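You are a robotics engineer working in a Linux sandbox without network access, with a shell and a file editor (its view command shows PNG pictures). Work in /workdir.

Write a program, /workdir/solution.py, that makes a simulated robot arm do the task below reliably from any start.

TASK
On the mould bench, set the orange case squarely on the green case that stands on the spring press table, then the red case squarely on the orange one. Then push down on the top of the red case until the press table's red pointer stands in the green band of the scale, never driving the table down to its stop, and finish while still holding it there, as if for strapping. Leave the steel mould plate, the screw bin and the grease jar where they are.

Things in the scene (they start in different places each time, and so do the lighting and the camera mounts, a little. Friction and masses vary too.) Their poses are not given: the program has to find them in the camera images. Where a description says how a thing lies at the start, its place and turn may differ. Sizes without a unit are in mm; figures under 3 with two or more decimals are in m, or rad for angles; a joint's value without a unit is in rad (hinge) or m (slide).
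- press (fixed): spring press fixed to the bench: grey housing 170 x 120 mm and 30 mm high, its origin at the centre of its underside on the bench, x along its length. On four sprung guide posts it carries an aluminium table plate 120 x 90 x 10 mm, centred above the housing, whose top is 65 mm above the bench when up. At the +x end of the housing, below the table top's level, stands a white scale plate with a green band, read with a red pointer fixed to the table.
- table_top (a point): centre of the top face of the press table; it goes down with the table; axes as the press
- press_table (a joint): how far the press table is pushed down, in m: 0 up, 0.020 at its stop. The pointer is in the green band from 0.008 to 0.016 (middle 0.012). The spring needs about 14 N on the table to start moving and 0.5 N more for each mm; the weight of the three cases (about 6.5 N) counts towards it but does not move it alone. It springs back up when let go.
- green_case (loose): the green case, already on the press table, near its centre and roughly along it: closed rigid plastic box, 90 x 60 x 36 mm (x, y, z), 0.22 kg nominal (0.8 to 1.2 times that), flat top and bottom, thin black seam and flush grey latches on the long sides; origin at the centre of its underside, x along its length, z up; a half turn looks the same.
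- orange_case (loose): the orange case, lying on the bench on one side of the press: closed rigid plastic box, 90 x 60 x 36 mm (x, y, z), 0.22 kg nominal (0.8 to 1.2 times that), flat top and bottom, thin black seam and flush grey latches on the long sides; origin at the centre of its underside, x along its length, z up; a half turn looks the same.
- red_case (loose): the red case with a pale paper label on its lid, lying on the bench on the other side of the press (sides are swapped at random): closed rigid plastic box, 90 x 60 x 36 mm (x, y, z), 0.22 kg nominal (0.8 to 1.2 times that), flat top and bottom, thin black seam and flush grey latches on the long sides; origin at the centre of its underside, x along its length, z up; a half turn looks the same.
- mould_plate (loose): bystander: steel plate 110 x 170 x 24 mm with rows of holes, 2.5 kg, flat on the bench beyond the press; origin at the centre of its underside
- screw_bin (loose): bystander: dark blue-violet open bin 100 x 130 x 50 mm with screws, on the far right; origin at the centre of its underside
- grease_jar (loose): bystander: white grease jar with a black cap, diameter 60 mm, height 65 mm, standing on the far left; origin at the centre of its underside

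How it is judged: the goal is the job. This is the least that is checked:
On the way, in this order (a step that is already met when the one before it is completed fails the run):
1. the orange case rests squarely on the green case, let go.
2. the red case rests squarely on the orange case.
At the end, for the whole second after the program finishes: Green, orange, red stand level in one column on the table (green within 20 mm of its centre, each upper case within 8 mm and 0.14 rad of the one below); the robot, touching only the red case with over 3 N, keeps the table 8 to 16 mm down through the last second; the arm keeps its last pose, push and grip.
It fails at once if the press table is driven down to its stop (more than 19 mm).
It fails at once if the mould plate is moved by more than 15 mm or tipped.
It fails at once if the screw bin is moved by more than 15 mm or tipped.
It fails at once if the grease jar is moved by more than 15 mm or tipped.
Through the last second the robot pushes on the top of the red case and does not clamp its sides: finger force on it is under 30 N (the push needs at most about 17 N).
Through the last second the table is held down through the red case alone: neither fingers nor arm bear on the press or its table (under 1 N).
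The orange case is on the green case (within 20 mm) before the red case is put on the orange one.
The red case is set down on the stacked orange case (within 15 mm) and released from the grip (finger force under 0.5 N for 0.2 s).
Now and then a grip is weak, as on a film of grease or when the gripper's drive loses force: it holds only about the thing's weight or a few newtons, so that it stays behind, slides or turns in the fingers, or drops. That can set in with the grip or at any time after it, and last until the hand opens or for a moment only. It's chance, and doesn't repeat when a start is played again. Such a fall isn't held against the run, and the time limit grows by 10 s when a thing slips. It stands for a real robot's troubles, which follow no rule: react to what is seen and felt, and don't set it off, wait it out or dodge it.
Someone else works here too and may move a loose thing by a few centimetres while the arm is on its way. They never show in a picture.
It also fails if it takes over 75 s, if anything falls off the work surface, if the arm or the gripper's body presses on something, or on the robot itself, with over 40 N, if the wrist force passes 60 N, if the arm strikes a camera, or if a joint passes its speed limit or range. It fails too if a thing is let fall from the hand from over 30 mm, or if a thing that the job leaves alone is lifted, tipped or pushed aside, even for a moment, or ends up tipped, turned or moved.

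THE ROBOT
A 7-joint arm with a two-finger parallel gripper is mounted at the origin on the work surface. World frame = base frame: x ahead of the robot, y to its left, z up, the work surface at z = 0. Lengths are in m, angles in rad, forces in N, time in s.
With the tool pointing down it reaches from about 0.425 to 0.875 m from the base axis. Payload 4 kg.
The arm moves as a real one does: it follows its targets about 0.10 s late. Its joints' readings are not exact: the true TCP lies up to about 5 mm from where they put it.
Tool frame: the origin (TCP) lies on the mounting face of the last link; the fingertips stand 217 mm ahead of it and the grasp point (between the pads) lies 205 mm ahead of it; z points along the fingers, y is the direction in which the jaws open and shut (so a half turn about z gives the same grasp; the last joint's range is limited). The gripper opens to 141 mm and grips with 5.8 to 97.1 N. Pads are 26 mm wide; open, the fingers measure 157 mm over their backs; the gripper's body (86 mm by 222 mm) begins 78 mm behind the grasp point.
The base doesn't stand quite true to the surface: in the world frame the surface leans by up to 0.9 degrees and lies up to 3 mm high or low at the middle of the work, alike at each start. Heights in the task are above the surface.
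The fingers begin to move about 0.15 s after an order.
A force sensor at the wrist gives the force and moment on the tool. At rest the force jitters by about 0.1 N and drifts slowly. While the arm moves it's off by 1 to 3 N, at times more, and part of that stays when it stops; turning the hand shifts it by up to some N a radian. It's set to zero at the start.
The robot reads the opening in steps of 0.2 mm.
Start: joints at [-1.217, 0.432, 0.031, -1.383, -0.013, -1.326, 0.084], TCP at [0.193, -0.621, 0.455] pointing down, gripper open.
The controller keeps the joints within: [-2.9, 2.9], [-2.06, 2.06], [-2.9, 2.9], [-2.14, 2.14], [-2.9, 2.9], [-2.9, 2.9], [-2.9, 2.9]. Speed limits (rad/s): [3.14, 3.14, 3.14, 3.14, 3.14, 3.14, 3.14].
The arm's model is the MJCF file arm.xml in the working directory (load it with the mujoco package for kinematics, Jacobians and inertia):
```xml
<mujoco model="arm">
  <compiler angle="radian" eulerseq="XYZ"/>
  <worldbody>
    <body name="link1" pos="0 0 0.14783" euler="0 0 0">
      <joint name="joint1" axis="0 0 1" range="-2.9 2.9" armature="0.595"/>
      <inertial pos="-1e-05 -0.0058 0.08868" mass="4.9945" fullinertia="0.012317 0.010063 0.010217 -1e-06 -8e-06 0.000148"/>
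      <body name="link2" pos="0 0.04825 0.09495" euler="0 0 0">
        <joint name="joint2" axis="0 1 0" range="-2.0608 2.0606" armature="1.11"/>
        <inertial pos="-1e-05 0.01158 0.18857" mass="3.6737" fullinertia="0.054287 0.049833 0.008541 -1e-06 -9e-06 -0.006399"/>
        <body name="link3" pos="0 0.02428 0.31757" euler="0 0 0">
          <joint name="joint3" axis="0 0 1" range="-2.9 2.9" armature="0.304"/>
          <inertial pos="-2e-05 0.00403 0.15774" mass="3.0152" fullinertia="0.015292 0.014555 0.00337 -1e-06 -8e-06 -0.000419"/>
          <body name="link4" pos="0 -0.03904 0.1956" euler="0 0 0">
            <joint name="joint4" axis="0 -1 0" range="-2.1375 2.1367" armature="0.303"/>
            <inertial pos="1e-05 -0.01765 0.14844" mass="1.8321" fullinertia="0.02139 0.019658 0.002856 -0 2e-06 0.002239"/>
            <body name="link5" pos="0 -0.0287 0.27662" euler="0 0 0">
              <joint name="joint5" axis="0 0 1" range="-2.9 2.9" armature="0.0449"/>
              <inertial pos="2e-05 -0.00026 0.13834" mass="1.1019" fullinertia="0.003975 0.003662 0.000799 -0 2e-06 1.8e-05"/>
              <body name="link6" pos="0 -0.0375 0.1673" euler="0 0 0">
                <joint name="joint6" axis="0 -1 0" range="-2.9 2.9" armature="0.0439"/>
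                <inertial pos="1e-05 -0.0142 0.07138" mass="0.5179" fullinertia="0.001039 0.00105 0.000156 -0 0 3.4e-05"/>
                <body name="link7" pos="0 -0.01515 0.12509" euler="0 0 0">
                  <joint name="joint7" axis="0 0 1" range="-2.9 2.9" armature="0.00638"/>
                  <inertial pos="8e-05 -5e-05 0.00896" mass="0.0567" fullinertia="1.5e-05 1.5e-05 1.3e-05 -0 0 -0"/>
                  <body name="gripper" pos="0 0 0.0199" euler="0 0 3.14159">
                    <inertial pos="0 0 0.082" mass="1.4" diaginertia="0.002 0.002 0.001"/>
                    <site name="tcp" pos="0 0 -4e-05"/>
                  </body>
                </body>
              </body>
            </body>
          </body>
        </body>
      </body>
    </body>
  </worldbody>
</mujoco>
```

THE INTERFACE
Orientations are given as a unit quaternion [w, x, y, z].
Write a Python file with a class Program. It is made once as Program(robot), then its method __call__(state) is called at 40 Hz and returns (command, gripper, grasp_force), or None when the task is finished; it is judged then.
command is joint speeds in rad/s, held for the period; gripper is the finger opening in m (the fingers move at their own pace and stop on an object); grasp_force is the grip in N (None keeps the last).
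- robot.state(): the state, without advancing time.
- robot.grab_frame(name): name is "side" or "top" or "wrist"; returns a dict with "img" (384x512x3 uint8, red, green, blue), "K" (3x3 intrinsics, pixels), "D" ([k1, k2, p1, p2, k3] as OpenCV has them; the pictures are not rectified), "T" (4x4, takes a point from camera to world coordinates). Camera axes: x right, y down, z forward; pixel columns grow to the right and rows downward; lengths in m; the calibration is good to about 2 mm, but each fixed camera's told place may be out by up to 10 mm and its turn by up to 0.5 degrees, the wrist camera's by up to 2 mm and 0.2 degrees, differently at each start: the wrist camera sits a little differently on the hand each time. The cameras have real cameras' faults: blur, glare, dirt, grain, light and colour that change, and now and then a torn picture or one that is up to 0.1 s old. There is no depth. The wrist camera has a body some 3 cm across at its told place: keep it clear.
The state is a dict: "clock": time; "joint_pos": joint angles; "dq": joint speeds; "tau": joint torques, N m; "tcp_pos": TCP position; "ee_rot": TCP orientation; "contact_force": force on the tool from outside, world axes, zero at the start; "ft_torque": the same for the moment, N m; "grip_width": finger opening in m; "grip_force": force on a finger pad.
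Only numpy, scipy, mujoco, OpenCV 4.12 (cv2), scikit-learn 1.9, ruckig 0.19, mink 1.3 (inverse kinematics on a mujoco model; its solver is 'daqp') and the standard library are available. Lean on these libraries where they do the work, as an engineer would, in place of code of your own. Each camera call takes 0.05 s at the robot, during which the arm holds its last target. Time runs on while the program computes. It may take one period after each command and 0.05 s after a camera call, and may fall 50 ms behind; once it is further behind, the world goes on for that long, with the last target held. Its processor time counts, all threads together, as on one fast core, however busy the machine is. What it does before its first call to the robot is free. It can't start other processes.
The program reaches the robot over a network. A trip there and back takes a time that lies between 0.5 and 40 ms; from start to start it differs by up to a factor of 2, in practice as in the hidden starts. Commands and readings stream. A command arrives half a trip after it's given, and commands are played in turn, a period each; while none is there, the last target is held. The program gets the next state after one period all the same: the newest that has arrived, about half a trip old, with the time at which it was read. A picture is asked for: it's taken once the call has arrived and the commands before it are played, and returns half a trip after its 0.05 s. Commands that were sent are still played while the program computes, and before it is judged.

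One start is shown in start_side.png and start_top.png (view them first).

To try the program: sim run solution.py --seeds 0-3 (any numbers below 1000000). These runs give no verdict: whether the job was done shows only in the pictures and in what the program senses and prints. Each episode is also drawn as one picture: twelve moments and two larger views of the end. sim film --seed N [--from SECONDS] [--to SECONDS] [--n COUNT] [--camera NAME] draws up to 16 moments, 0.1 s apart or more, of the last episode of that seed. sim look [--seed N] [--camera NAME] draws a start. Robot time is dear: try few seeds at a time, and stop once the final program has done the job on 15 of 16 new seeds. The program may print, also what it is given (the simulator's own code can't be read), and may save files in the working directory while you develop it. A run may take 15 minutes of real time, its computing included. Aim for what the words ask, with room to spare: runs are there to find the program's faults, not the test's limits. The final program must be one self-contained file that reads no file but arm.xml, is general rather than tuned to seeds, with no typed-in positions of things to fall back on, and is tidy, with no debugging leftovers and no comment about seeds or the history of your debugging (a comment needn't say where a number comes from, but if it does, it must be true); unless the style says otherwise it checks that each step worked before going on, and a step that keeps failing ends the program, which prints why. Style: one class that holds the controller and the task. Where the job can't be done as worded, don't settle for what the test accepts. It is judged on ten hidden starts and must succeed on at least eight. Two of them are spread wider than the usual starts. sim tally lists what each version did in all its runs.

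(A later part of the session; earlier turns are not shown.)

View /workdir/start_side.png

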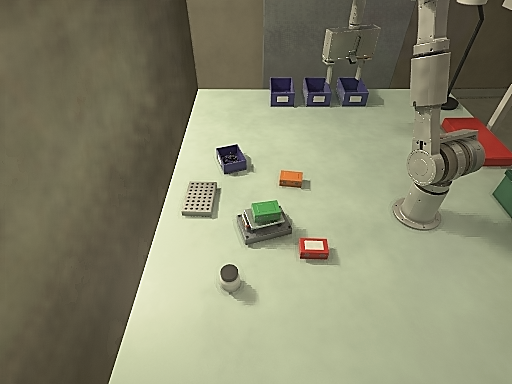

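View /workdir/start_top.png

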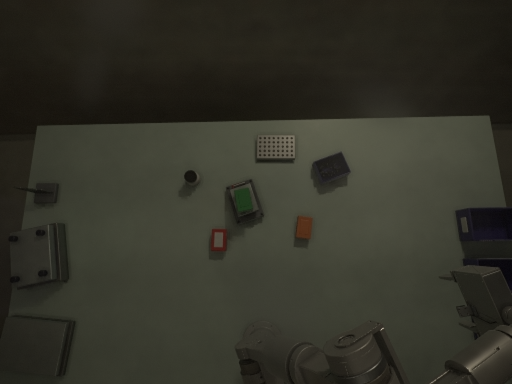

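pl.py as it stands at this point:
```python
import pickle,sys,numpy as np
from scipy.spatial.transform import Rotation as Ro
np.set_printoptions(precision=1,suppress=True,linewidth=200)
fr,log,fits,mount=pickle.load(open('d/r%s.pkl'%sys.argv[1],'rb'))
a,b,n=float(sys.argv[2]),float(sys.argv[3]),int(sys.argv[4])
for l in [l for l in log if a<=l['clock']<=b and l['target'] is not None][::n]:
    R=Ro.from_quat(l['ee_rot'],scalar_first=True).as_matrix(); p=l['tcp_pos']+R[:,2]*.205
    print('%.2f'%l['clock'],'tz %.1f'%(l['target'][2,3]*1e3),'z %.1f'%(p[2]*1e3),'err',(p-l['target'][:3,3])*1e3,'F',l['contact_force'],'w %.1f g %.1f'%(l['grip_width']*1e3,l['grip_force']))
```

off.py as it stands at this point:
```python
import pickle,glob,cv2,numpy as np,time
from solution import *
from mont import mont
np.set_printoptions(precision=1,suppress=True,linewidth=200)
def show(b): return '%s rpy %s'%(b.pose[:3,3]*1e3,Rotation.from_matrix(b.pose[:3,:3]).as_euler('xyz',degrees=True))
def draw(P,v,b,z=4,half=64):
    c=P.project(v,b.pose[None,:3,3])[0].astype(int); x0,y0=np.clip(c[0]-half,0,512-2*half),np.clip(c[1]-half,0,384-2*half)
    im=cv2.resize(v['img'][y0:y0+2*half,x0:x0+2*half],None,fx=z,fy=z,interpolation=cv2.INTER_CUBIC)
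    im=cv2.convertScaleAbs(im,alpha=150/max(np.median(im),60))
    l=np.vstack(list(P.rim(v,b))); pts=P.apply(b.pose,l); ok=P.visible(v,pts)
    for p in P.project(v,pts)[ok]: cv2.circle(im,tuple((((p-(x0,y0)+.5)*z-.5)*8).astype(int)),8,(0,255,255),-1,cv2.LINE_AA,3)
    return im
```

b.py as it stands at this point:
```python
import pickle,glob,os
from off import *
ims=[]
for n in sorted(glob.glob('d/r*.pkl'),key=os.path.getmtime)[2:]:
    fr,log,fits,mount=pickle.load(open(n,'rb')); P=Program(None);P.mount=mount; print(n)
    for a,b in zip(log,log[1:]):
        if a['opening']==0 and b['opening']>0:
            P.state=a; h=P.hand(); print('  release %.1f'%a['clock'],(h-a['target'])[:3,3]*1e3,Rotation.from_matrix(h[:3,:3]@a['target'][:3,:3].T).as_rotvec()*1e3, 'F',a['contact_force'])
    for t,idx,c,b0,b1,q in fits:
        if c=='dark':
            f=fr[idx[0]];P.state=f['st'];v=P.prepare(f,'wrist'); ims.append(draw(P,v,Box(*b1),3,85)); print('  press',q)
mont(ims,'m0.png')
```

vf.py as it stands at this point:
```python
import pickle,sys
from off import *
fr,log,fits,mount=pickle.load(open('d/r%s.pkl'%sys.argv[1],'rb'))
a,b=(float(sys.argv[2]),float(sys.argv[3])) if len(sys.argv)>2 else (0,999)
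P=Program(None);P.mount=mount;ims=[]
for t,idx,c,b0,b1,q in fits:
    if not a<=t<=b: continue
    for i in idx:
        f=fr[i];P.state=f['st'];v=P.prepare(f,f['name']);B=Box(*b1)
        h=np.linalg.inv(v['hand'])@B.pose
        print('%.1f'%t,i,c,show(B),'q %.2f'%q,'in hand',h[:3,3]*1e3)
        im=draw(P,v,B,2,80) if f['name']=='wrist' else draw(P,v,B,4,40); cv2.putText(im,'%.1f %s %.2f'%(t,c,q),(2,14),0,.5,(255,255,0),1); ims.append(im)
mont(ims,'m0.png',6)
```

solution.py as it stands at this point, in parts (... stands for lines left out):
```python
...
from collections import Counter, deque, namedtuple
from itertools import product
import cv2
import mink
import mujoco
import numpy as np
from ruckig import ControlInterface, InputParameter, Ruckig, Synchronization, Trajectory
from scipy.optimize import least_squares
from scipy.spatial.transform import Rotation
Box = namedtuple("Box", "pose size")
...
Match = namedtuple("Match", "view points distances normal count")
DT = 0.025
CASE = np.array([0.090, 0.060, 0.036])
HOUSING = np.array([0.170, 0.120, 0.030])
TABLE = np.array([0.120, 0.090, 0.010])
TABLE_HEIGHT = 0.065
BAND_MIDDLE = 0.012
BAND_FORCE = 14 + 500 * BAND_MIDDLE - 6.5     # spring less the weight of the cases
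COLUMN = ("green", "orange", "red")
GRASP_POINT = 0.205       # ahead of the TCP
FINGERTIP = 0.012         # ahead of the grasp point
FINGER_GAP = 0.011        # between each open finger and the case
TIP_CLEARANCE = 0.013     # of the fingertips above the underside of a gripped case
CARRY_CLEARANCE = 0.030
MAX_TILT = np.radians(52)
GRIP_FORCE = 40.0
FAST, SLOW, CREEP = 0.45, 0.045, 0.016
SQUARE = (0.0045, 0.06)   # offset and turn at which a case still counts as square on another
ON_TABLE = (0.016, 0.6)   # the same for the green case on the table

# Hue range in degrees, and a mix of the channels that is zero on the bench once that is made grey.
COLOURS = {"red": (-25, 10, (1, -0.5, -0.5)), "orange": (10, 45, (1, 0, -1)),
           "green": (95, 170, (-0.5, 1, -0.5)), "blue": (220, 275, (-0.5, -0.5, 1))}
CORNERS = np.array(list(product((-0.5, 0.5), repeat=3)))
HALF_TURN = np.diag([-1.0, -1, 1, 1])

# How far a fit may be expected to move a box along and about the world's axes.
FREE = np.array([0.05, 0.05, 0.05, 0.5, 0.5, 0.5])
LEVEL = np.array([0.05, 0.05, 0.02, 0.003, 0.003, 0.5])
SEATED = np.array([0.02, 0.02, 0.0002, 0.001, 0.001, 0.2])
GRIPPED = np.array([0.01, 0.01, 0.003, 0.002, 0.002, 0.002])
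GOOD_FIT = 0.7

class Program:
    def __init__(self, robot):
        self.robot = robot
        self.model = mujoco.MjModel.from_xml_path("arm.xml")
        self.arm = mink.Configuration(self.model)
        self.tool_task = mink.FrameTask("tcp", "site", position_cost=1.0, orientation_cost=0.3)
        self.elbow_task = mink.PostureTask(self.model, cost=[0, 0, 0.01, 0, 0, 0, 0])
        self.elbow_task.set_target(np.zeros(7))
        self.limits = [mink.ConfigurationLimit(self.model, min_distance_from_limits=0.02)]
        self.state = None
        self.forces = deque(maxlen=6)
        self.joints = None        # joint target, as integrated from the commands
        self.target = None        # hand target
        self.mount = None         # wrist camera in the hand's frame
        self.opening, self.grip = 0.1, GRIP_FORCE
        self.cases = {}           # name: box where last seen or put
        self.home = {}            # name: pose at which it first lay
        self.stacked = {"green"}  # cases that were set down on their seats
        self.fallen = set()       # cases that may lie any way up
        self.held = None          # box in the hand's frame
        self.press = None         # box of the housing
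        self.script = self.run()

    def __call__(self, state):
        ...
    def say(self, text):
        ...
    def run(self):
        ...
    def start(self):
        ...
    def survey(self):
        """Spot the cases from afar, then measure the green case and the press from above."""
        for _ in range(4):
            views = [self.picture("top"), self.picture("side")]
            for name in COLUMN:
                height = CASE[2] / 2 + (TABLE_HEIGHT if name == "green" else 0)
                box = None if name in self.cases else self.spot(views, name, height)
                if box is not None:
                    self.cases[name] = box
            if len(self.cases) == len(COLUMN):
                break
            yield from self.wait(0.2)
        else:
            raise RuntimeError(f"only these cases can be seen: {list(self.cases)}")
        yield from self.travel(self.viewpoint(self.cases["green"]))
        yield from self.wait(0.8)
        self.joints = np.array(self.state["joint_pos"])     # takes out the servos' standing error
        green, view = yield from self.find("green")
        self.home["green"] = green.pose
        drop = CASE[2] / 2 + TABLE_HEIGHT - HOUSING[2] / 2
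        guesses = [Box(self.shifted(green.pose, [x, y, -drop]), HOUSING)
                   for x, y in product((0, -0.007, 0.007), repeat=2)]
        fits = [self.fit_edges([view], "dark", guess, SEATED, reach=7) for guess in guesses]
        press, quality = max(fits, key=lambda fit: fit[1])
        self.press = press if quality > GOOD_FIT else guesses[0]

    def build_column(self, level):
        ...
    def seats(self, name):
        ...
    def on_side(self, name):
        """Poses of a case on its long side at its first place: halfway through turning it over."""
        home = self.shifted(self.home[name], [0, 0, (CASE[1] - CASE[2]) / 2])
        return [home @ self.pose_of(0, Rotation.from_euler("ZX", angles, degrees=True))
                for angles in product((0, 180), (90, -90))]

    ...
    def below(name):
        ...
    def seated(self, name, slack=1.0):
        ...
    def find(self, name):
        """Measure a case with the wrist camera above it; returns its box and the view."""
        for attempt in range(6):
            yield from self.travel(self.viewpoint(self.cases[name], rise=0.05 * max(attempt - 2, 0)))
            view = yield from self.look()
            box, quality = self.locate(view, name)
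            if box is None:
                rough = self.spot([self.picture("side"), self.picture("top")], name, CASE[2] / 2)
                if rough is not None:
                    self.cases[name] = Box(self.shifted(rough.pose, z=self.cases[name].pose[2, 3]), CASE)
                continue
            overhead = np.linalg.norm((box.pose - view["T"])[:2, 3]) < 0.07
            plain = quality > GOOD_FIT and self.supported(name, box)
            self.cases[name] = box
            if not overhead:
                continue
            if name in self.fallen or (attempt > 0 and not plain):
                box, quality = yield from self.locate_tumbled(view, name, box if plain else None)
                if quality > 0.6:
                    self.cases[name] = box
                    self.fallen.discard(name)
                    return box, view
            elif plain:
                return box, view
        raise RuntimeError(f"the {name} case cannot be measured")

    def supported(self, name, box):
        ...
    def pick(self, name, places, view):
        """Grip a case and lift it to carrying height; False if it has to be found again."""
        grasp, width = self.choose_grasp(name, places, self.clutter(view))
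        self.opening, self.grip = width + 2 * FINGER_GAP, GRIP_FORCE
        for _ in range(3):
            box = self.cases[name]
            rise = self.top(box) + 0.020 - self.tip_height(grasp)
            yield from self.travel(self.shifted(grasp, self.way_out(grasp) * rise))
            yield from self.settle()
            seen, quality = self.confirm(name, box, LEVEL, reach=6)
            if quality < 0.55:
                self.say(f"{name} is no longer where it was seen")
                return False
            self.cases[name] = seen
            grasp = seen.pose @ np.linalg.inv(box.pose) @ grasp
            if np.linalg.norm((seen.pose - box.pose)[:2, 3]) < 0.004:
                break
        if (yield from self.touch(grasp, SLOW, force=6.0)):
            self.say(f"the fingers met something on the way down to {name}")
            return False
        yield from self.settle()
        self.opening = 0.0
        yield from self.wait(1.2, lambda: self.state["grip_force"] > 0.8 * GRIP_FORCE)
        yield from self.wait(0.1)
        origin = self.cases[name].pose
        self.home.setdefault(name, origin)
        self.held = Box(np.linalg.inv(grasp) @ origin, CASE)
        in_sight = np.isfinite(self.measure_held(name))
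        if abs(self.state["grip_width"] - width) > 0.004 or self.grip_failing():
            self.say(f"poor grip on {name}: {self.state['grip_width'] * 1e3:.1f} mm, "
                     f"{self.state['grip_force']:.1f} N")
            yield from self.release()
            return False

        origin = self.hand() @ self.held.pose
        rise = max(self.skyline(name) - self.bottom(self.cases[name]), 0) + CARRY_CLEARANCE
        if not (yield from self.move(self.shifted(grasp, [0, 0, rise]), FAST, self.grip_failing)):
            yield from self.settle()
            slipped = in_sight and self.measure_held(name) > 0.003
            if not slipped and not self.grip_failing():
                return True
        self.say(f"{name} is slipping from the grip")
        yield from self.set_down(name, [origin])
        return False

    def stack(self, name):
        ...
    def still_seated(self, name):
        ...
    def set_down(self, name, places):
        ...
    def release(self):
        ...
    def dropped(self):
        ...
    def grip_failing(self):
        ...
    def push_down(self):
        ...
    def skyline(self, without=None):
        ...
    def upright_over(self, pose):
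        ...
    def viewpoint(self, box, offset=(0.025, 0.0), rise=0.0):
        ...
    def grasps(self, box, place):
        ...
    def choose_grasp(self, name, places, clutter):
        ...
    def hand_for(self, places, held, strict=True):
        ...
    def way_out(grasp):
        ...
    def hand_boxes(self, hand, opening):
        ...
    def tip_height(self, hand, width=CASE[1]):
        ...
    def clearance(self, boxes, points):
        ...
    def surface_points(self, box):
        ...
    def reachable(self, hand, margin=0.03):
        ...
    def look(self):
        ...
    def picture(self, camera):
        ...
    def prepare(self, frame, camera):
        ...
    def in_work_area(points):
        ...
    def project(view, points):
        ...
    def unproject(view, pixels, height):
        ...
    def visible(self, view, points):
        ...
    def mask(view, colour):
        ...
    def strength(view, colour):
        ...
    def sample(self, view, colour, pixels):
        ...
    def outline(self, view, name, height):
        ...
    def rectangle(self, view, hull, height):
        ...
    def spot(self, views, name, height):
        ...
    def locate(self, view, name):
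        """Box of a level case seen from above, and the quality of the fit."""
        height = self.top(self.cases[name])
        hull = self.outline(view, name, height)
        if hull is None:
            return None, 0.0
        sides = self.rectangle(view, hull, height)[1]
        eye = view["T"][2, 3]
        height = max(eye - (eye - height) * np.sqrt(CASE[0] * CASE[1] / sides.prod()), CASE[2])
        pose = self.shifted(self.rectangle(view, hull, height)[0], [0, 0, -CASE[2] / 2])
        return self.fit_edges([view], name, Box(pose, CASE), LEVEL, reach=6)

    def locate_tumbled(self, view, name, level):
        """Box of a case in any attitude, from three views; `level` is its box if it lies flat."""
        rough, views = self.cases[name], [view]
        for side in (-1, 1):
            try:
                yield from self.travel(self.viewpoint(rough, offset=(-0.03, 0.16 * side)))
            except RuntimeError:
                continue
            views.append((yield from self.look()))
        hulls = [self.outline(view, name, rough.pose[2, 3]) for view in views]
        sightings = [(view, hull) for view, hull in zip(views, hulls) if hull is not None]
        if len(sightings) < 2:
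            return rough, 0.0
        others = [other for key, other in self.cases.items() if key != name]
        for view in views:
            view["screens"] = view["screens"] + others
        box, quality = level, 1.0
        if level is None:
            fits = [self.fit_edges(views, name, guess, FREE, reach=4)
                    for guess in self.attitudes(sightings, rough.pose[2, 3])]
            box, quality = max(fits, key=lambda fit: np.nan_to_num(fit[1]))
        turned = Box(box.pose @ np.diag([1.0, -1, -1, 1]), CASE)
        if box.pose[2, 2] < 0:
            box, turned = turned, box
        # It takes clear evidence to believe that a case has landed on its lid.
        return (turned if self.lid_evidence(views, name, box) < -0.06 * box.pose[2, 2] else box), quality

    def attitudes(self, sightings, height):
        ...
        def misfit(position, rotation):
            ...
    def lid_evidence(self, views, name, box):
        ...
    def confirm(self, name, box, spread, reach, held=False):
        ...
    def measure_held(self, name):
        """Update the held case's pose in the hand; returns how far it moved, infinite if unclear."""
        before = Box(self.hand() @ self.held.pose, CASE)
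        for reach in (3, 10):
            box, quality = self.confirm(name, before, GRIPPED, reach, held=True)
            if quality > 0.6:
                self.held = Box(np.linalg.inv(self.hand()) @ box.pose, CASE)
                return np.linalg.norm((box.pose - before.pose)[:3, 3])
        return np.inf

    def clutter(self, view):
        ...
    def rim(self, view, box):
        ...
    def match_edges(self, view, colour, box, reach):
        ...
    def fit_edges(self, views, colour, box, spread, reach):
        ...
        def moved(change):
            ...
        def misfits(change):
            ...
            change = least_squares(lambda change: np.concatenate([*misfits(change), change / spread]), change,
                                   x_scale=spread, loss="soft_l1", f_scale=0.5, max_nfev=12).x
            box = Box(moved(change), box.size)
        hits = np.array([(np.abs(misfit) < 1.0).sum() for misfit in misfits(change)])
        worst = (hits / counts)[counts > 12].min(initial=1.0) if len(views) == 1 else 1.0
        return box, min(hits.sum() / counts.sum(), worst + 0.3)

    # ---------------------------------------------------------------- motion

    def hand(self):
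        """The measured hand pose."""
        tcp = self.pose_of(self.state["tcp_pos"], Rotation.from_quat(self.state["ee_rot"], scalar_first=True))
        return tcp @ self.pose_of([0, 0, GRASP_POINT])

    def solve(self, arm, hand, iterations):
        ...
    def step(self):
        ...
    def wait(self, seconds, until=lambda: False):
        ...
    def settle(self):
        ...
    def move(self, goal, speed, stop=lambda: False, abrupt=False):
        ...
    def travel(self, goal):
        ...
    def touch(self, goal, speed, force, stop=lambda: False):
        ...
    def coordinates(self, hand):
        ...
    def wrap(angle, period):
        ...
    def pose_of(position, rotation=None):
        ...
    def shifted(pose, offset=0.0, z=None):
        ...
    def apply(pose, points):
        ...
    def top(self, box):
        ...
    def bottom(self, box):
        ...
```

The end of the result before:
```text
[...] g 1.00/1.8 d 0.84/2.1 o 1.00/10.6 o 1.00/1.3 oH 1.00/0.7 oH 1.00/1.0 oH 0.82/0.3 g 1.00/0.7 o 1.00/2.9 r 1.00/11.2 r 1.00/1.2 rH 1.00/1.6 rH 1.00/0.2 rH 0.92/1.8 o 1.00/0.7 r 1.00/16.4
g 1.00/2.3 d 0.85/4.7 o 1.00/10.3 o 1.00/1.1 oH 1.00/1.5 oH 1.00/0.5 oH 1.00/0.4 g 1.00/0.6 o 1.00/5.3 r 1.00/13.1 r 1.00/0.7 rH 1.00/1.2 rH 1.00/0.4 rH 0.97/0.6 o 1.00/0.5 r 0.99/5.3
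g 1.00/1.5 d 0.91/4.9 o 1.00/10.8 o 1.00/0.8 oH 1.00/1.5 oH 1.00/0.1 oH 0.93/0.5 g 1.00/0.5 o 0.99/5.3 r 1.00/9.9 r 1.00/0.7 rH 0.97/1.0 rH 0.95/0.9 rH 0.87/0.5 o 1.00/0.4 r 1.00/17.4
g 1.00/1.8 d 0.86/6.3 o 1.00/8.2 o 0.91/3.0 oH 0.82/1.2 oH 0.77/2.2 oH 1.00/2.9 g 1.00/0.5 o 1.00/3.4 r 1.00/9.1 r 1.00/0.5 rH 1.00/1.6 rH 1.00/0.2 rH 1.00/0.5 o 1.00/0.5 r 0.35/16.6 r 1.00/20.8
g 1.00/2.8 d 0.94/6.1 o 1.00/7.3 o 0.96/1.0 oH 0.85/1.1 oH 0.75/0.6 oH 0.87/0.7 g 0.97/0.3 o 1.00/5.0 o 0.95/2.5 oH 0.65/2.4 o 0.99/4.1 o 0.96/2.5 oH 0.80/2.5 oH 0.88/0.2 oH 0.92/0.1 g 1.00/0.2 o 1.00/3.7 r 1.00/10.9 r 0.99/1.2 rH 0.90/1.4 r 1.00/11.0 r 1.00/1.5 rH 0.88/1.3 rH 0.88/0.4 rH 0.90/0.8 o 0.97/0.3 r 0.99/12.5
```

```bash
cd /workdir; python - <<'E'
s=open('solution.py').read()
def rep(a,b):
    global s
    assert s.count(a)==1,(a,s.count(a)); s=s.replace(a,b)
i=s.index('        height = self.top(self.cases[name])\n        hull'); j=s.index('    def locate_tumbled')
s=s[:i]+'''        expected = self.top(self.cases[name])
        hull = self.outline(view, name, expected)
        if hull is None:
            return None, 0.0
        eye, sides = view["T"][2, 3], self.rectangle(view, hull, expected)[1]
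        by_size = max(eye - (eye - expected) * np.sqrt(CASE[0] * CASE[1] / sides.prod()), CASE[2])
        guesses = [Box(self.shifted(self.rectangle(view, hull, height)[0], [0, 0, -CASE[2] / 2]), CASE)
                   for height in (by_size, expected)]
        last = Box(self.upright_over(self.cases[name].pose) @ UPSIDE_DOWN, CASE)
        box, quality = self.best_fit([view], name, [*guesses, last], LEVEL, reach=6)
        return (box if quality > 0.5 else guesses[0]), quality

'''+s[j:]
rep('''        fits = [self.fit_edges([view], "dark", guess, SEATED, reach=7) for guess in guesses]
        press, quality = max(fits, key=lambda fit: fit[1])
''','''        press, quality = self.best_fit([view], "dark", guesses, SEATED, reach=7)
''')
rep('''            fits = [self.fit_edges(views, name, guess, FREE, reach=4)
                    for guess in self.attitudes(sightings, rough.pose[2, 3])]
            box, quality = max(fits, key=lambda fit: np.nan_to_num(fit[1]))
''','''            guesses = self.attitudes(sightings, rough.pose[2, 3])
            box, quality = self.best_fit(views, name, guesses, FREE, reach=4)
''')
rep('np.diag([1.0, -1, -1, 1]), CASE)','UPSIDE_DOWN, CASE)')
rep('HALF_TURN = np.diag([-1.0, -1, 1, 1])\n','HALF_TURN = np.diag([-1.0, -1, 1, 1])\nUPSIDE_DOWN = np.diag([1.0, -1, -1, 1])\n')
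rep('''    # ---------------------------------------------------------------- motion''','''    def best_fit(self, views, colour, guesses, spread, reach):
        fits = [self.fit_edges(views, colour, guess, spread, reach) for guess in guesses]
        return max(fits, key=lambda fit: np.nan_to_num(fit[1]))

    # ---------------------------------------------------------------- motion''')
rep('''            if quality > 0.6:
                self.held''','''            if quality > 0.5:
                self.held''')
open('solution.py','w').write(s)
E
mkdir -p old; mv d/r*.pkl old; python mkdev.py; sim run dev.py --seeds 6,10-14
```

```text
seed 6: ran (38.78 s, 0.63 s of it while the program computed)
  peaks (forces smoothed over 0.04 s; joint_speed as a share of its limit): {'wrist_N': 13.62, 'joint_speed': 0.42}
  printed:
      4.1 s  green is on its seat: 6.0 mm, 0.042 rad
      6.7 s    [grasp [ 0.5  -0.65  0.02  0.15  0.    0.  ] w 0.06 case [ 0.396 -0.3    0.013] lid [ 0. -0.  1.] in-case [-0.    -0.     0.007] cpu 0.04]
     13.4 s  green is on its seat: 5.7 mm, 0.044 rad
     18.0 s  orange is on its seat: 0.8 mm, 0.003 rad
     20.3 s    [grasp [ 0.53  0.72  0.02 -1.27  0.    0.  ] w 0.06 case [0.397 0.348 0.015] lid [ 0. -0.  1.] in-case [-0.     0.     0.007] cpu 0.04]
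     28.0 s  orange is on its seat: 0.9 mm, 0.009 rad
     32.8 s  red is on its seat: 1.2 mm, 0.000 rad
     37.3 s  the table is held 11.7 mm down with 13.4 N; red has moved 1.0 mm
    key 03664558
seed 10: ran (44.28 s, 0.68 s of it while the program computed)
  peaks (forces smoothed over 0.04 s; joint_speed as a share of its limit): {'wrist_N': 13.96, 'joint_speed': 0.58}
  printed:
      3.7 s  green is on its seat: 4.6 mm, 0.080 rad
      6.0 s    [grasp [ 0.56  0.6   0.02 -0.31 -0.   -0.  ] w 0.06 case [0.464 0.32  0.012] lid [-0.  0.  1.] in-case [ 0.    -0.     0.007] cpu 0.04]
     13.1 s  green is on its seat: 4.7 mm, 0.078 rad
     17.9 s  orange is on its seat: 0.7 mm, 0.001 rad
     19.8 s    [grasp [ 0.64 -0.52  0.02 -1.26  0.    0.  ] w 0.06 case [ 0.555 -0.314  0.01 ] lid [-0. -0.  1.] in-case [-0.     0.     0.007] cpu 0.04]
     23.5 s  red is slipping from the grip
     26.8 s    [grasp [ 0.64 -0.51  0.02 -1.26  0.    0.  ] w 0.06 case [ 0.557 -0.315  0.009] lid [-0. -0.  1.] in-case [-0.    -0.     0.007] cpu 0.03]
     33.5 s  orange is on its seat: 0.8 mm, 0.005 rad
     38.1 s  red is on its seat: 0.5 mm, 0.002 rad
     42.8 s  the table is held 11.8 mm down with 14.0 N; red has moved 0.5 mm
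    key 03682907
seed 11: ran (38.32 s, 0.64 s of it while the program computed)
  peaks (forces smoothed over 0.04 s; joint_speed as a share of its limit): {'wrist_N': 14.09, 'joint_speed': 0.53}
  printed:
      4.2 s  green is on its seat: 6.7 mm, 0.093 rad
      6.5 s    [grasp [ 0.72  0.51  0.02 -1.52  0.   -0.  ] w 0.06 case [0.625 0.352 0.01 ] lid [ 0. -0.  1.] in-case [-0.     0.     0.007] cpu 0.04]
     13.7 s  green is on its seat: 6.6 mm, 0.095 rad
     18.4 s  orange is on its seat: 0.2 mm, 0.005 rad
     20.6 s    [grasp [ 0.55 -0.7   0.02  0.67  0.   -0.  ] w 0.06 case [ 0.421 -0.357  0.01 ] lid [0. 0. 1.] in-case [-0.     0.     0.007] cpu 0.04]
     27.6 s  orange is on its seat: 0.4 mm, 0.003 rad
     32.2 s  red is on its seat: 1.7 mm, 0.001 rad
     36.8 s  the table is held 11.8 mm down with 14.1 N; red has moved 0.6 mm
    key 03359669
seed 12: ran (37.83 s, 0.65 s of it while the program computed)
  peaks (forces smoothed over 0.04 s; joint_speed as a share of its limit): {'wrist_N': 13.37, 'joint_speed': 0.6}
  printed:
      4.2 s  green is on its seat: 3.7 mm, 0.088 rad
      6.3 s    [grasp [0.54 0.47 0.02 1.25 0.   0.  ] w 0.06 case [0.48  0.245 0.013] lid [0. 0. 1.] in-case [0.    0.    0.007] cpu 0.04]
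     13.1 s  green is on its seat: 4.1 mm, 0.089 rad
     17.8 s  orange is on its seat: 0.4 mm, 0.002 rad
     19.6 s    [grasp [ 0.46 -0.7   0.02  0.08  0.26  0.  ] w 0.06 case [ 0.353 -0.296  0.014] lid [-0. -0.  1.] in-case [-0.   -0.    0.01] cpu 0.05]
     26.6 s  orange is on its seat: 0.9 mm, 0.021 rad
     31.6 s  red is on its seat: 2.8 mm, 0.007 rad
     36.4 s  the table is held 11.8 mm down with 13.3 N; red has moved 0.6 mm
    key 03485742
seed 13: ran (36.38 s, 0.62 s of it while the program computed)
  peaks (forces smoothed over 0.04 s; joint_speed as a share of its limit): {'wrist_N': 14.05, 'joint_speed': 0.58}; upsets: ['orange_case was moved 32 mm at 5.3 s']
  printed:
      4.3 s  green is on its seat: 0.0 mm, 0.000 rad
      6.3 s    [grasp [0.64 0.49 0.02 0.56 0.   0.  ] w 0.06 case [0.564 0.303 0.015] lid [0. 0. 1.] in-case [0.    0.    0.007] cpu 0.04]
     12.4 s  green is on its seat: 0.1 mm, 0.000 rad
     17.0 s  orange is on its seat: 0.2 mm, 0.001 rad
     18.9 s    [grasp [ 0.52 -0.49  0.02 -1.09  0.    0.  ] w 0.06 case [ 0.462 -0.245  0.013] lid [-0. -0.  1.] in-case [-0.     0.     0.007] cpu 0.04]
     25.6 s  orange is on its seat: 0.3 mm, 0.010 rad
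     30.2 s  red is on its seat: 0.4 mm, 0.003 rad
     34.9 s  the table is held 11.7 mm down with 14.0 N; red has moved 0.7 mm
    key 03654042
seed 14: ran (37.25 s, 0.57 s of it while the program computed)
  peaks (forces smoothed over 0.04 s; joint_speed as a share of its limit): {'wrist_N': 13.39, 'joint_speed': 0.58}
  printed:
      4.4 s  green is on its seat: 0.0 mm, 0.000 rad
      6.1 s    [grasp [0.46 0.5  0.02 1.02 0.26 0.  ] w 0.06 case [0.404 0.218 0.013] lid [0. 0. 1.] in-case [0.   0.   0.01] cpu 0.05]
     12.8 s  green is on its seat: 0.4 mm, 0.003 rad
     17.9 s  orange is on its seat: 2.5 mm, 0.004 rad
     19.9 s    [grasp [ 0.61 -0.37  0.02 -1.42 -0.   -0.  ] w 0.06 case [ 0.573 -0.222  0.011] lid [ 0. -0.  1.] in-case [-0.    -0.     0.007] cpu 0.04]
     26.7 s  orange is on its seat: 2.5 mm, 0.014 rad
     31.3 s  red is on its seat: 0.2 mm, 0.001 rad
     35.8 s  the table is held 11.8 mm down with 13.4 N; red has moved 0.4 mm
    key 03616914
seed 6 drawn, picture: /workdir/pics/film_31_6.png
seed 10 drawn, picture: /workdir/pics/film_31_10.png
seed 11 drawn, picture: /workdir/pics/film_31_11.png
seed 12 drawn, picture: /workdir/pics/film_31_12.png
seed 13 drawn, picture: /workdir/pics/film_31_13.png
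seed 14 drawn, picture: /workdir/pics/film_31_14.png
6 run
```

```bash
cd /workdir; python pl.py 03682907 22.4 25 4; cat > b.py <<'E'
import pickle,glob,os
from off import *
ims=[]
for n in sorted(glob.glob('d/r*.pkl'),key=os.path.getmtime):
    fr,log,fits,mount=pickle.load(open(n,'rb')); P=Program(None);P.mount=mount
    t,idx,c,b0,b1,q=max([f for f in fits if f[2]=='dark'],key=lambda f:f[5])
    f=fr[idx[0]];P.state=f['st'];v=P.prepare(f,'wrist'); ims.append(draw(P,v,Box(*b1),3,85)); print(n,'  press',q)
mont(ims,'m0.png',3)
E
python b.py
```

View /workdir/m0.png

View /workdir/pics/film_31_10.png

```text
22.40 tz 18.0 z 23.5 err [0.3 0.1 5.6] F [-0.2  0.7 -0.2] w 81.9 g 0.0
22.50 tz 16.5 z 19.1 err [0.1 0.1 2.6] F [ 0.5  0.2 -0.3] w 81.9 g 0.0
22.60 tz 16.5 z 16.7 err [-0.2  0.3  0.2] F [ 0.   0.5 -0.4] w 81.9 g 0.0
22.70 tz 16.5 z 16.6 err [0.1 0.2 0.1] F [ 0.2  0.2 -0.1] w 81.9 g 0.0
22.80 tz 16.5 z 16.6 err [0.1 0.2 0.1] F [ 0.3  0.3 -0.1] w 81.9 g 0.0
22.90 tz 16.5 z 16.6 err [0.1 0.2 0.1] F [ 0.2  0.4 -0.1] w 79.6 g 0.0
23.00 tz 16.5 z 16.6 err [0.1 0.2 0.1] F [ 0.2  0.4 -0.1] w 67.8 g 0.0
23.10 tz 16.5 z 16.6 err [-0.4  0.3  0.1] F [-0.6  0.5  1.1] w 59.9 g 40.0
23.27 tz 16.7 z 16.6 err [-0.4  0.3 -0.1] F [-0.6  0.5  0.5] w 59.9 g 30.0
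23.37 tz 18.8 z 16.6 err [-0.3  0.3 -2.2] F [-0.6  0.5  0.4] w 60.0 g 7.4
23.47 tz 19.0 z 16.6 err [-0.2  0.3 -2.4] F [-0.3  0.5  0.4] w 60.0 g 7.2
23.57 tz 19.0 z 16.6 err [ 0.1 -0.  -2.4] F [0.5 0.1 0.1] w 60.0 g 7.2
23.67 tz 19.0 z 16.6 err [ 0.1 -0.  -2.4] F [ 0.2 -0.   0. ] w 60.0 g 7.2
23.77 tz 19.0 z 16.7 err [ 0.   0.  -2.3] F [ 0.7  0.2 -0.9] w 60.0 g 7.2
23.87 tz 18.4 z 17.3 err [-0.3  0.3 -1.2] F [ 0.4  0.2 -0.7] w 60.0 g 7.2
23.97 tz 16.8 z 17.6 err [-0.3  0.4  0.8] F [0.  0.1 0.1] w 60.0 g 7.2
24.07 tz 15.2 z 17.6 err [-0.3  0.4  2.4] F [ 0.2  0.2 -0.1] w 60.0 g 7.2
24.17 tz 13.6 z 17.6 err [-0.3  0.4  4. ] F [ 0.3  0.3 -0. ] w 60.0 g 7.2
24.27 tz 13.2 z 17.4 err [0.2 0.1 4.2] F [-0.3  0.3  1.4] w 60.0 g 7.2
24.37 tz 13.2 z 16.4 err [ 0.7 -0.4  3.2] F [-0.6  0.5  0.7] w 60.0 g 7.2
24.47 tz 13.2 z 15.5 err [ 1.2 -0.6  2.3] F [0.4 0.2 0.2] w 62.3 g 0.0
24.57 tz 13.2 z 14.7 err [ 1.1 -0.5  1.5] F [0.1 0.5 0.1] w 74.2 g 0.0
24.67 tz 13.2 z 14.0 err [ 0.6 -0.3  0.8] F [0.1 0.3 0.1] w 81.0 g 0.0
24.77 tz 13.2 z 13.7 err [ 0.3 -0.2  0.5] F [0.2 0.4 0.2] w 81.9 g 0.0
24.87 tz 13.9 z 13.5 err [ 0.2 -0.1 -0.4] F [0.2 0.3 0.1] w 82.1 g 0.0
24.97 tz 22.0 z 13.5 err [ 0.2 -0.1 -8.5] F [0.2 0.4 0. ] w 82.1 g 0.0
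d/r03359669.pkl   press 0.8697916666666666
d/r03485742.pkl   press 0.8229166666666666
d/r03664558.pkl   press 0.9322916666666666
d/r03682907.pkl   press 0.8709677419354839
d/r03654042.pkl   press 0.6577540106951871
d/r03616914.pkl   press 0.6
```

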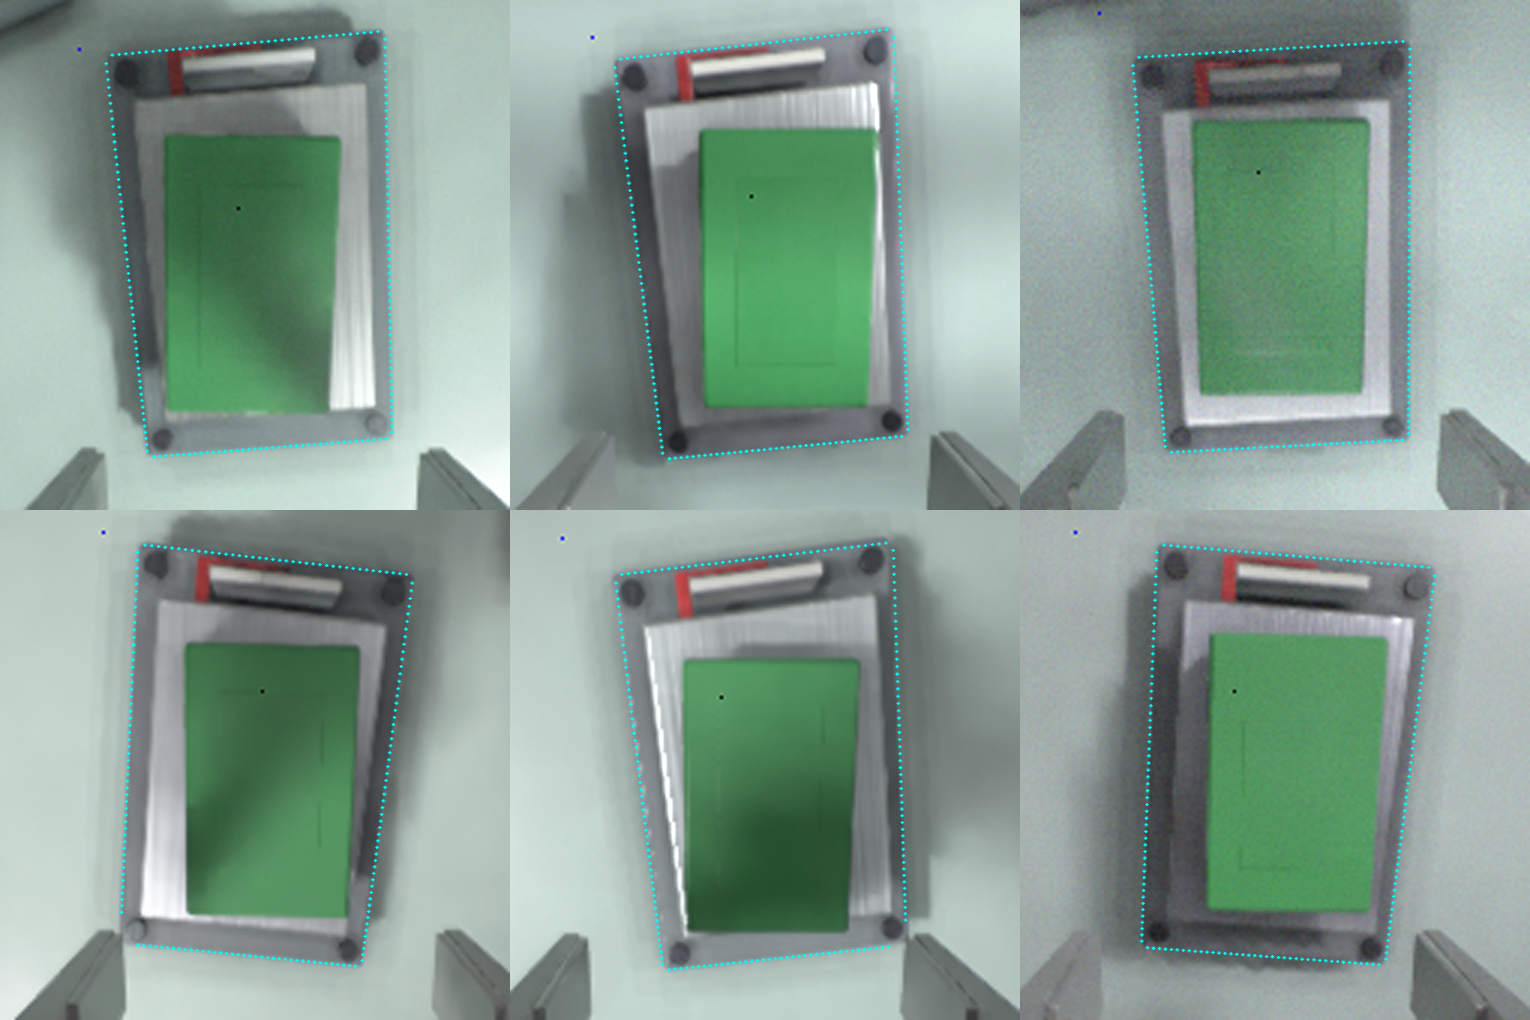

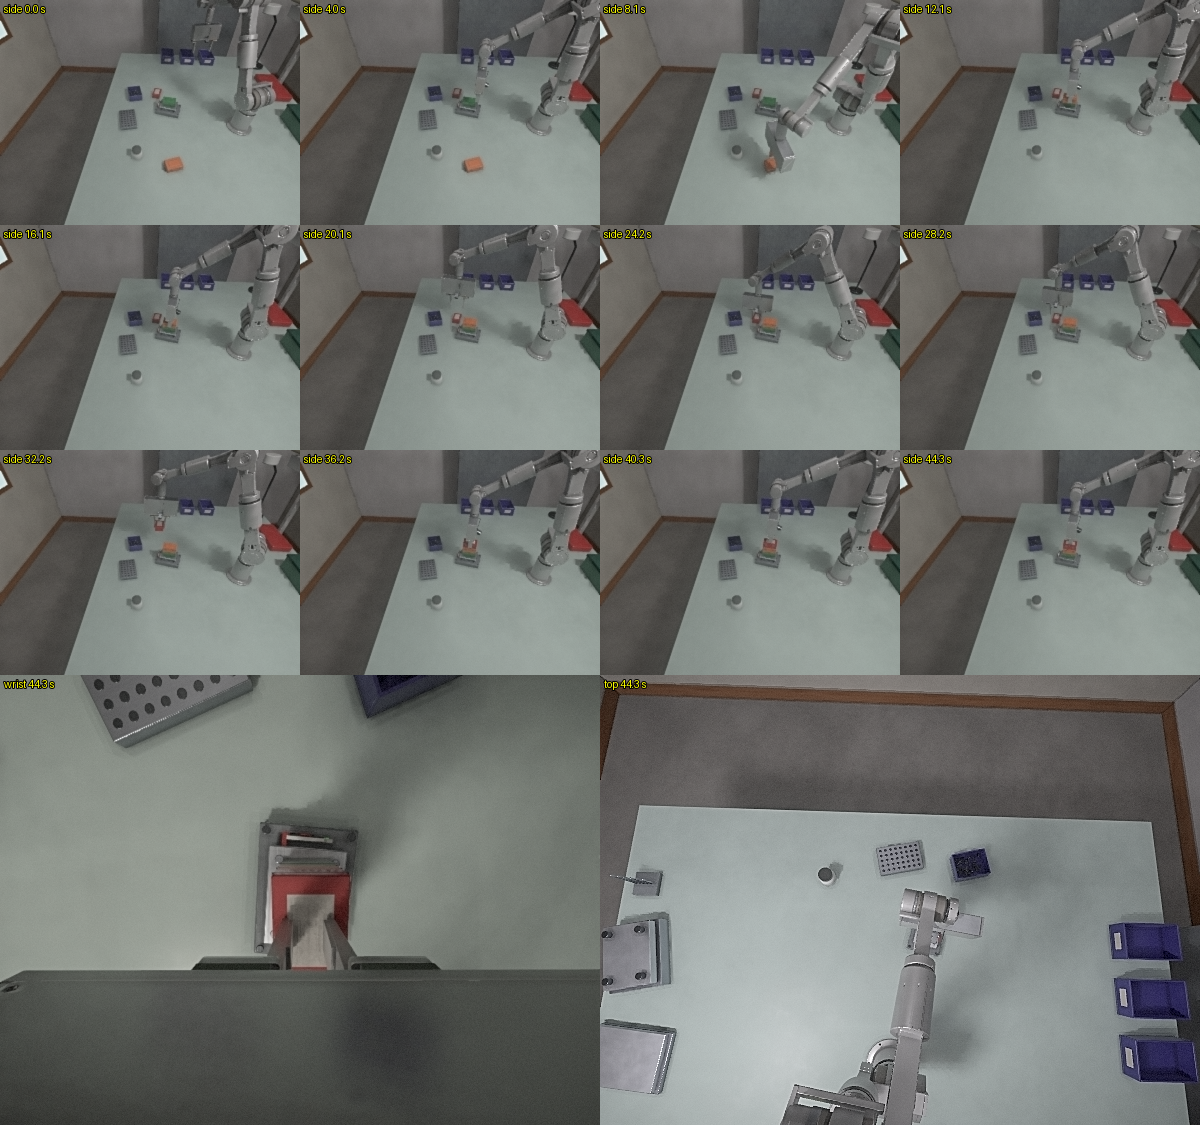

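```bash
cd /workdir; sed -i 's/self.press = press if quality > GOOD_FIT else/self.press = press if quality > 0.5 else/' solution.py
cat > scn.py <<'E'

SCN=open('scn.txt').read().split()
Dev=Program
class Program(Dev):
    def run(s):
        s.start(); yield from s.survey()
        kind,name=SCN[0],SCN[1]
        if name=='red' and len(SCN)<3:
            _,v=yield from s.find('orange'); yield from s.pick('orange',s.seats('orange'),v); yield from s.stack('orange'); yield from s.find('orange')
        _,v=yield from s.find(name)
        if kind=='side':
            pl=s.on_side(name); assert (yield from s.pick(name,pl,v)); yield from s.set_down(name,pl)
        elif kind=='flip':
            pl=s.on_side(name); assert (yield from s.pick(name,pl,v)); yield from s.set_down(name,pl)
            s.fallen.add(name); _,v=yield from s.find(name)
            s.cases[name]=Box(s.cases[name].pose@UPSIDE_DOWN,CASE); pl=[s.home[name],s.home[name]@HALF_TURN]
            assert (yield from s.pick(name,pl,v)); yield from s.set_down(name,pl)
        else:
            sgn=np.sign(s.apply(np.linalg.inv(s.press.pose),s.cases[name].pose[:3,3])[1])
            y,yaw,z={'lean':(.084,0,.035),'leanend':(.099,90,.035),'diag':(.117,45,.003)}[kind]
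            p=s.press.pose@s.pose_of([0,sgn*y,z],Rotation.from_euler('z',yaw,degrees=True)); pl=[p,p@HALF_TURN]
            assert (yield from s.pick(name,pl,v)); yield from s.set_down(name,pl)
        yield from s.wait(.3)
        s.fallen.add(name); s.cases[name]=Box(s.shifted(s.home[name],s.cases[name].pose[:3,3]-s.home[name][:3,3]+[.02,.02,0],z=.14),CASE)
        s.say('--- scenario ready')
        if name=='red' and len(SCN)<3:
            yield from s.build_column(2)
        else:
            global COLUMN
            COLUMN=('green',name); yield from s.build_column(1)
E
python mkdev.py scn.py; echo side orange > scn.txt; sim run dev.py --seeds 15-16;  echo lean orange > scn.txt; sim run dev.py --seeds 17-18
```

```text
seed 15: ran (7.75 s, 0.39 s of it while the program computed)
  peaks (forces smoothed over 0.04 s; joint_speed as a share of its limit): {'wrist_N': 4.6, 'joint_speed': 0.35}
  printed:
    Traceback (most recent call last):
      File "/workdir/dev.py", line 877, in __call__
        try: r = super().__call__(st)
                 ~~~~~~~~~~~~~~~~^^^^
      File "/workdir/dev.py", line 83, in __call__
        speeds = next(self.script)
      File "/workdir/dev.py", line 910, in run
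        pl=s.on_side(name); assert (yield from s.pick(name,pl,v)); yield from s.set_down(name,pl)
      File "/workdir/dev.py", line 171, in on_side
        home = self.shifted(self.home[name], [0, 0, (CASE[1] - CASE[2]) / 2])
                            ~~~~~~~~~^^^^^^
    KeyError: 'orange'
    key 03407811
seed 16: ran (7.96 s, 0.44 s of it while the program computed)
  peaks (forces smoothed over 0.04 s; joint_speed as a share of its limit): {'wrist_N': 4.32, 'joint_speed': 0.3}; upsets: ['orange_case was moved 20 mm at 2.6 s']
  printed:
    Traceback (most recent call last):
      File "/workdir/dev.py", line 877, in __call__
        try: r = super().__call__(st)
                 ~~~~~~~~~~~~~~~~^^^^
      File "/workdir/dev.py", line 83, in __call__
        speeds = next(self.script)
      File "/workdir/dev.py", line 910, in run
        pl=s.on_side(name); assert (yield from s.pick(name,pl,v)); yield from s.set_down(name,pl)
      File "/workdir/dev.py", line 171, in on_side
        home = self.shifted(self.home[name], [0, 0, (CASE[1] - CASE[2]) / 2])
                            ~~~~~~~~~^^^^^^
    KeyError: 'orange'
    key 03391238
seed 15 drawn, picture: /workdir/pics/film_33_15.png
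seed 16 drawn, picture: /workdir/pics/film_33_16.png
2 run
seed 17: ran (38.1 s, 1.12 s of it while the program computed)
  peaks (forces smoothed over 0.04 s; joint_speed as a share of its limit): {'wrist_N': 7.34, 'joint_speed': 0.59}
  printed:
      6.5 s    [grasp [ 0.54  0.7   0.02  1.33  0.   -0.  ] w 0.09 case [0.417 0.348 0.014] lid [-0.  0.  1.] in-case [0.    0.    0.007] cpu 0.07]
     17.5 s  --- scenario ready
     23.3 s    [lid 0.204]
     23.3 s    [grasp [ 0.56 -0.    0.04 -0.09  0.   -0.61] w 0.06 case [ 0.563 -0.011  0.03 ] lid [0.06 0.57 0.82] in-case [ 0.    -0.     0.018] cpu 0.03]
     31.6 s  green is on its seat: 3.9 mm, 0.020 rad
     36.6 s  orange is on its seat: 2.0 mm, 0.003 rad
    key 03667926
seed 18: ran (13.82 s, 0.42 s of it while the program computed)
  peaks (forces smoothed over 0.04 s; joint_speed as a share of its limit): {'wrist_N': 3.23, 'joint_speed': 0.59}; upsets: ['orange_case was moved 35 mm at 5.4 s']
  printed:
    Traceback (most recent call last):
      File "/workdir/dev.py", line 877, in __call__
        try: r = super().__call__(st)
                 ~~~~~~~~~~~~~~~~^^^^
      File "/workdir/dev.py", line 83, in __call__
        speeds = next(self.script)
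      File "/workdir/dev.py", line 920, in run
        assert (yield from s.pick(name,pl,v)); yield from s.set_down(name,pl)
                ^^^^^^^^^^^^^^^^^^^^^^^^^^^^
    AssertionError
      6.7 s    [grasp [ 0.54  0.65  0.02 -1.02 -0.    0.  ] w 0.09 case [0.432 0.329 0.015] lid [-0. -0.  1.] in-case [-0.    -0.     0.007] cpu 0.06]
     11.2 s  orange is slipping from the grip
    key 03528935
seed 17 drawn, picture: /workdir/pics/film_35_17.png
seed 18 drawn, picture: /workdir/pics/film_35_18.png
2 run
```

```bash
cd /workdir; python pl.py 03528935 9.6 12.6 5; python vf.py 03528935 8 14
python - <<'E'
s=open('solution.py').read()
def rep(a,b):
    global s
    assert s.count(a)==1,(a,s.count(a)); s=s.replace(a,b)
rep('''        self.home.setdefault(name, origin)
''','')
rep('''        origin = self.cases[name].pose
        self.held = Box(np.linalg.inv(grasp) @ origin, CASE)''','''        self.held = Box(np.linalg.inv(grasp) @ self.cases[name].pose, CASE)''')
rep('''            elif plain:
                return''','''            elif plain:
                if self.top(box) < TABLE_HEIGHT:
                    self.home[name] = box.pose
                return''')
rep('''        self.home["green"] = green.pose
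''','')
rep('''                    self.cases[name] = box
            if len''','''                    self.cases[name], self.home[name] = box, box.pose
            if len''')
rep("# name: pose at which it first lay","# name: a free place where it has lain flat")
rep("long side at its first place:","long side at its home:")
open('solution.py','w').write(s)
s=open('scn.py').read()
s=s.replace("assert (yield from s.pick(name,pl,v))","yield from s.get(name,pl,v)").replace("    def run(s):","""    def get(s,name,pl,v):
        while not (yield from s.pick(name,pl,v)): _,v=yield from s.find(name)
    def run(s):""").replace("yield from s.pick('orange',s.seats('orange'),v)","yield from s.get('orange',s.seats('orange'),v)")
open('scn.py','w').write(s)
E
python mkdev.py scn.py; echo side orange > scn.txt; sim run dev.py --seeds 15-16;  echo leanend red > scn.txt; sim run dev.py --seeds 19; echo diag red > scn.txt; sim run dev.py --seeds 20
```

```text
9.62 tz 43.5 z 49.0 err [ 0.1 -0.3  5.5] F [ 0.1 -0.8  0.1] w 112.0 g 0.0
9.74 tz 37.9 z 43.4 err [ 0.  -0.3  5.5] F [-0.4 -1.4  0.1] w 112.0 g 0.0
9.87 tz 32.3 z 37.8 err [-0.  -0.1  5.5] F [-0.1 -1.1  0.4] w 112.0 g 0.0
9.99 tz 26.7 z 32.2 err [ 0.  -0.2  5.5] F [ 0.1 -1.2  0. ] w 112.0 g 0.0
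10.12 tz 21.1 z 26.5 err [ 0.  -0.2  5.5] F [ 0.2 -1.1  0.3] w 112.0 g 0.0
10.24 tz 19.1 z 21.1 err [-0.2 -0.1  2. ] F [ 0.2 -1.  -0.3] w 112.0 g 0.0
10.37 tz 19.1 z 19.1 err [-0.4 -0.1 -0. ] F [-0.1 -1.1 -0.2] w 112.0 g 0.0
10.49 tz 19.1 z 19.1 err [-0.3  0.1 -0.1] F [ 0.  -1.2  0. ] w 112.0 g 0.0
10.62 tz 19.1 z 19.1 err [-0.3  0.1 -0. ] F [ 0.1 -1.1 -0. ] w 111.4 g 0.0
10.74 tz 19.1 z 19.1 err [-0.3  0.1 -0. ] F [-0.1 -1.  -0.1] w 97.7 g 0.0
10.87 tz 19.1 z 19.1 err [-0.3  0.1 -0. ] F [-0.1 -1.3  0.4] w 89.8 g 40.0
11.18 tz 19.4 z 19.1 err [-0.3  0.1 -0.4] F [ 0.  -1.1 -0.2] w 90.0 g 8.2
11.30 tz 19.4 z 19.1 err [ 0.   0.  -0.4] F [ 0.1 -1.2 -0.1] w 90.0 g 8.2
11.43 tz 19.4 z 19.1 err [-0.   0.1 -0.4] F [ 0.2 -1.5 -0.2] w 90.0 g 8.2
11.55 tz 19.2 z 19.1 err [-0.1  0.1 -0.2] F [ 0.4 -1.4 -0.3] w 90.0 g 8.2
11.68 tz 17.3 z 19.1 err [-0.1  0.2  1.8] F [ 0.1 -1.4 -0.1] w 90.0 g 8.2
11.80 tz 15.6 z 18.0 err [-0.2  0.2  2.4] F [-0.  -0.7  0.7] w 90.0 g 8.2
11.93 tz 15.6 z 16.2 err [-0.3  0.2  0.6] F [ 0.1 -0.6  0.5] w 90.0 g 8.2
12.05 tz 15.6 z 15.8 err [-0.4  0.   0.2] F [ 0.1 -1.3  0.3] w 92.3 g 0.0
12.18 tz 15.6 z 15.5 err [-0.6 -0.2 -0.1] F [-0.  -1.2  0. ] w 107.3 g 0.0
12.30 tz 15.6 z 15.5 err [-0.5 -0.1 -0.1] F [ 0.2 -1.3  0.1] w 111.7 g 0.0
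9.0 4 orange [429.4 330.6  12.1] rpy [-0.   0.  69.1] q 0.99 in hand [-3.5 -0.2 53.8]
10.9 5 orange [428.7 329.9  12.1] rpy [ 0.   0.  69.5] q 0.60 in hand [-0.2  0.9  6.9]
10.9 6 orange [428.7 330.   12.1] rpy [ 0.   0.  69.3] q 0.57 in hand [-0.2  0.8  7. ]
10.9 7 orange [428.6 330.   12.1] rpy [ 0.   0.  69.2] q 0.57 in hand [-0.3  0.9  7. ]
seed 15: ran (7.82 s, 0.47 s of it while the program computed)
  peaks (forces smoothed over 0.04 s; joint_speed as a share of its limit): {'wrist_N': 4.61, 'joint_speed': 0.35}
  printed:
      6.3 s  giving up: there is no room to grip the orange case
    key 03407811
seed 16: ran (54.96 s, 1.09 s of it while the program computed)
  peaks (forces smoothed over 0.04 s; joint_speed as a share of its limit): {'wrist_N': 6.0, 'joint_speed': 0.8}; upsets: ['orange_case was moved 20 mm at 2.6 s']
  printed:
      6.5 s    [grasp [0.56 0.53 0.03 1.52 0.79 0.  ] w 0.09 case [0.485 0.284 0.014] lid [ 0. -0.  1.] in-case [0.    0.001 0.013] cpu 0.02]
     19.0 s  --- scenario ready
     24.7 s    [lid -0.478]
     24.7 s    [grasp [ 0.56  0.51  0.03  1.54 -0.82  0.01] w 0.09 case [0.486 0.284 0.027] lid [ 0.47 -0.88 -0.03] in-case [-0.     0.001  0.013] cpu 0.02]
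     33.5 s  green is no longer where it was seen
     41.1 s  green is on its seat: 6.3 mm, 0.081 rad
     42.4 s    [grasp [ 0.56  0.54  0.02 -0.04  0.    0.  ] w 0.06 case [0.482 0.288 0.014] lid [0. 0. 1.] in-case [ 0.    -0.     0.007] cpu 0.04]
     48.8 s  green is on its seat: 6.5 mm, 0.083 rad
     53.5 s  orange is on its seat: 0.5 mm, 0.002 rad
    key 03391238
seed 15 drawn, picture: /workdir/pics/film_37_15.png
seed 16 drawn, picture: /workdir/pics/film_37_16.png
2 run
seed 19: ran (36.5 s, 0.54 s of it while the program computed)
  peaks (forces smoothed over 0.04 s; joint_speed as a share of its limit): {'wrist_N': 5.56, 'joint_speed': 0.59}
  printed:
      6.3 s    [grasp [ 0.64  0.55  0.02 -0.33  0.    0.  ] w 0.06 case [0.543 0.33  0.01 ] lid [ 0. -0.  1.] in-case [0.    0.    0.007] cpu 0.03]
     12.8 s  green is on its seat: 3.5 mm, 0.004 rad
     19.7 s    [grasp [ 0.63 -0.51  0.02  1.49  0.    0.  ] w 0.06 case [ 0.553 -0.306  0.011] lid [0. 0. 1.] in-case [ 0.    -0.     0.007] cpu 0.04]
     30.1 s  --- scenario ready
     35.0 s    [lid -0.110]
     35.0 s  giving up: there is no room to grip the red case
    key 03666840
seed 19 drawn, picture: /workdir/pics/film_38_19.png
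1 run
seed 20: ran (48.52 s, 0.58 s of it while the program computed)
  peaks (forces smoothed over 0.04 s; joint_speed as a share of its limit): {'wrist_N': 6.67, 'joint_speed': 0.49}; upsets: ['orange_case was moved 26 mm at 1.0 s']
  printed:
      6.8 s    [grasp [ 0.63 -0.66  0.02  0.64  0.   -0.  ] w 0.06 case [ 0.495 -0.383  0.012] lid [0. 0. 1.] in-case [-0.    -0.     0.007] cpu 0.04]
     13.9 s  green is on its seat: 5.3 mm, 0.103 rad
     20.0 s    [grasp [0.57 0.69 0.02 0.47 0.26 0.  ] w 0.06 case [0.436 0.362 0.013] lid [0. 0. 1.] in-case [ 0.   -0.    0.01] cpu 0.07]
     30.3 s  --- scenario ready
     35.2 s    [lid 0.149]
     35.2 s    [grasp [ 0.56  0.31  0.02  0.5   0.26 -0.  ] w 0.06 case [0.537 0.174 0.013] lid [0. 0. 1.] in-case [0.   0.   0.01] cpu 0.05]
     41.9 s  orange is on its seat: 0.3 mm, 0.000 rad
     47.0 s  red is on its seat: 2.8 mm, 0.003 rad
    key 03636563
seed 20 drawn, picture: /workdir/pics/film_39_20.png
1 run
```

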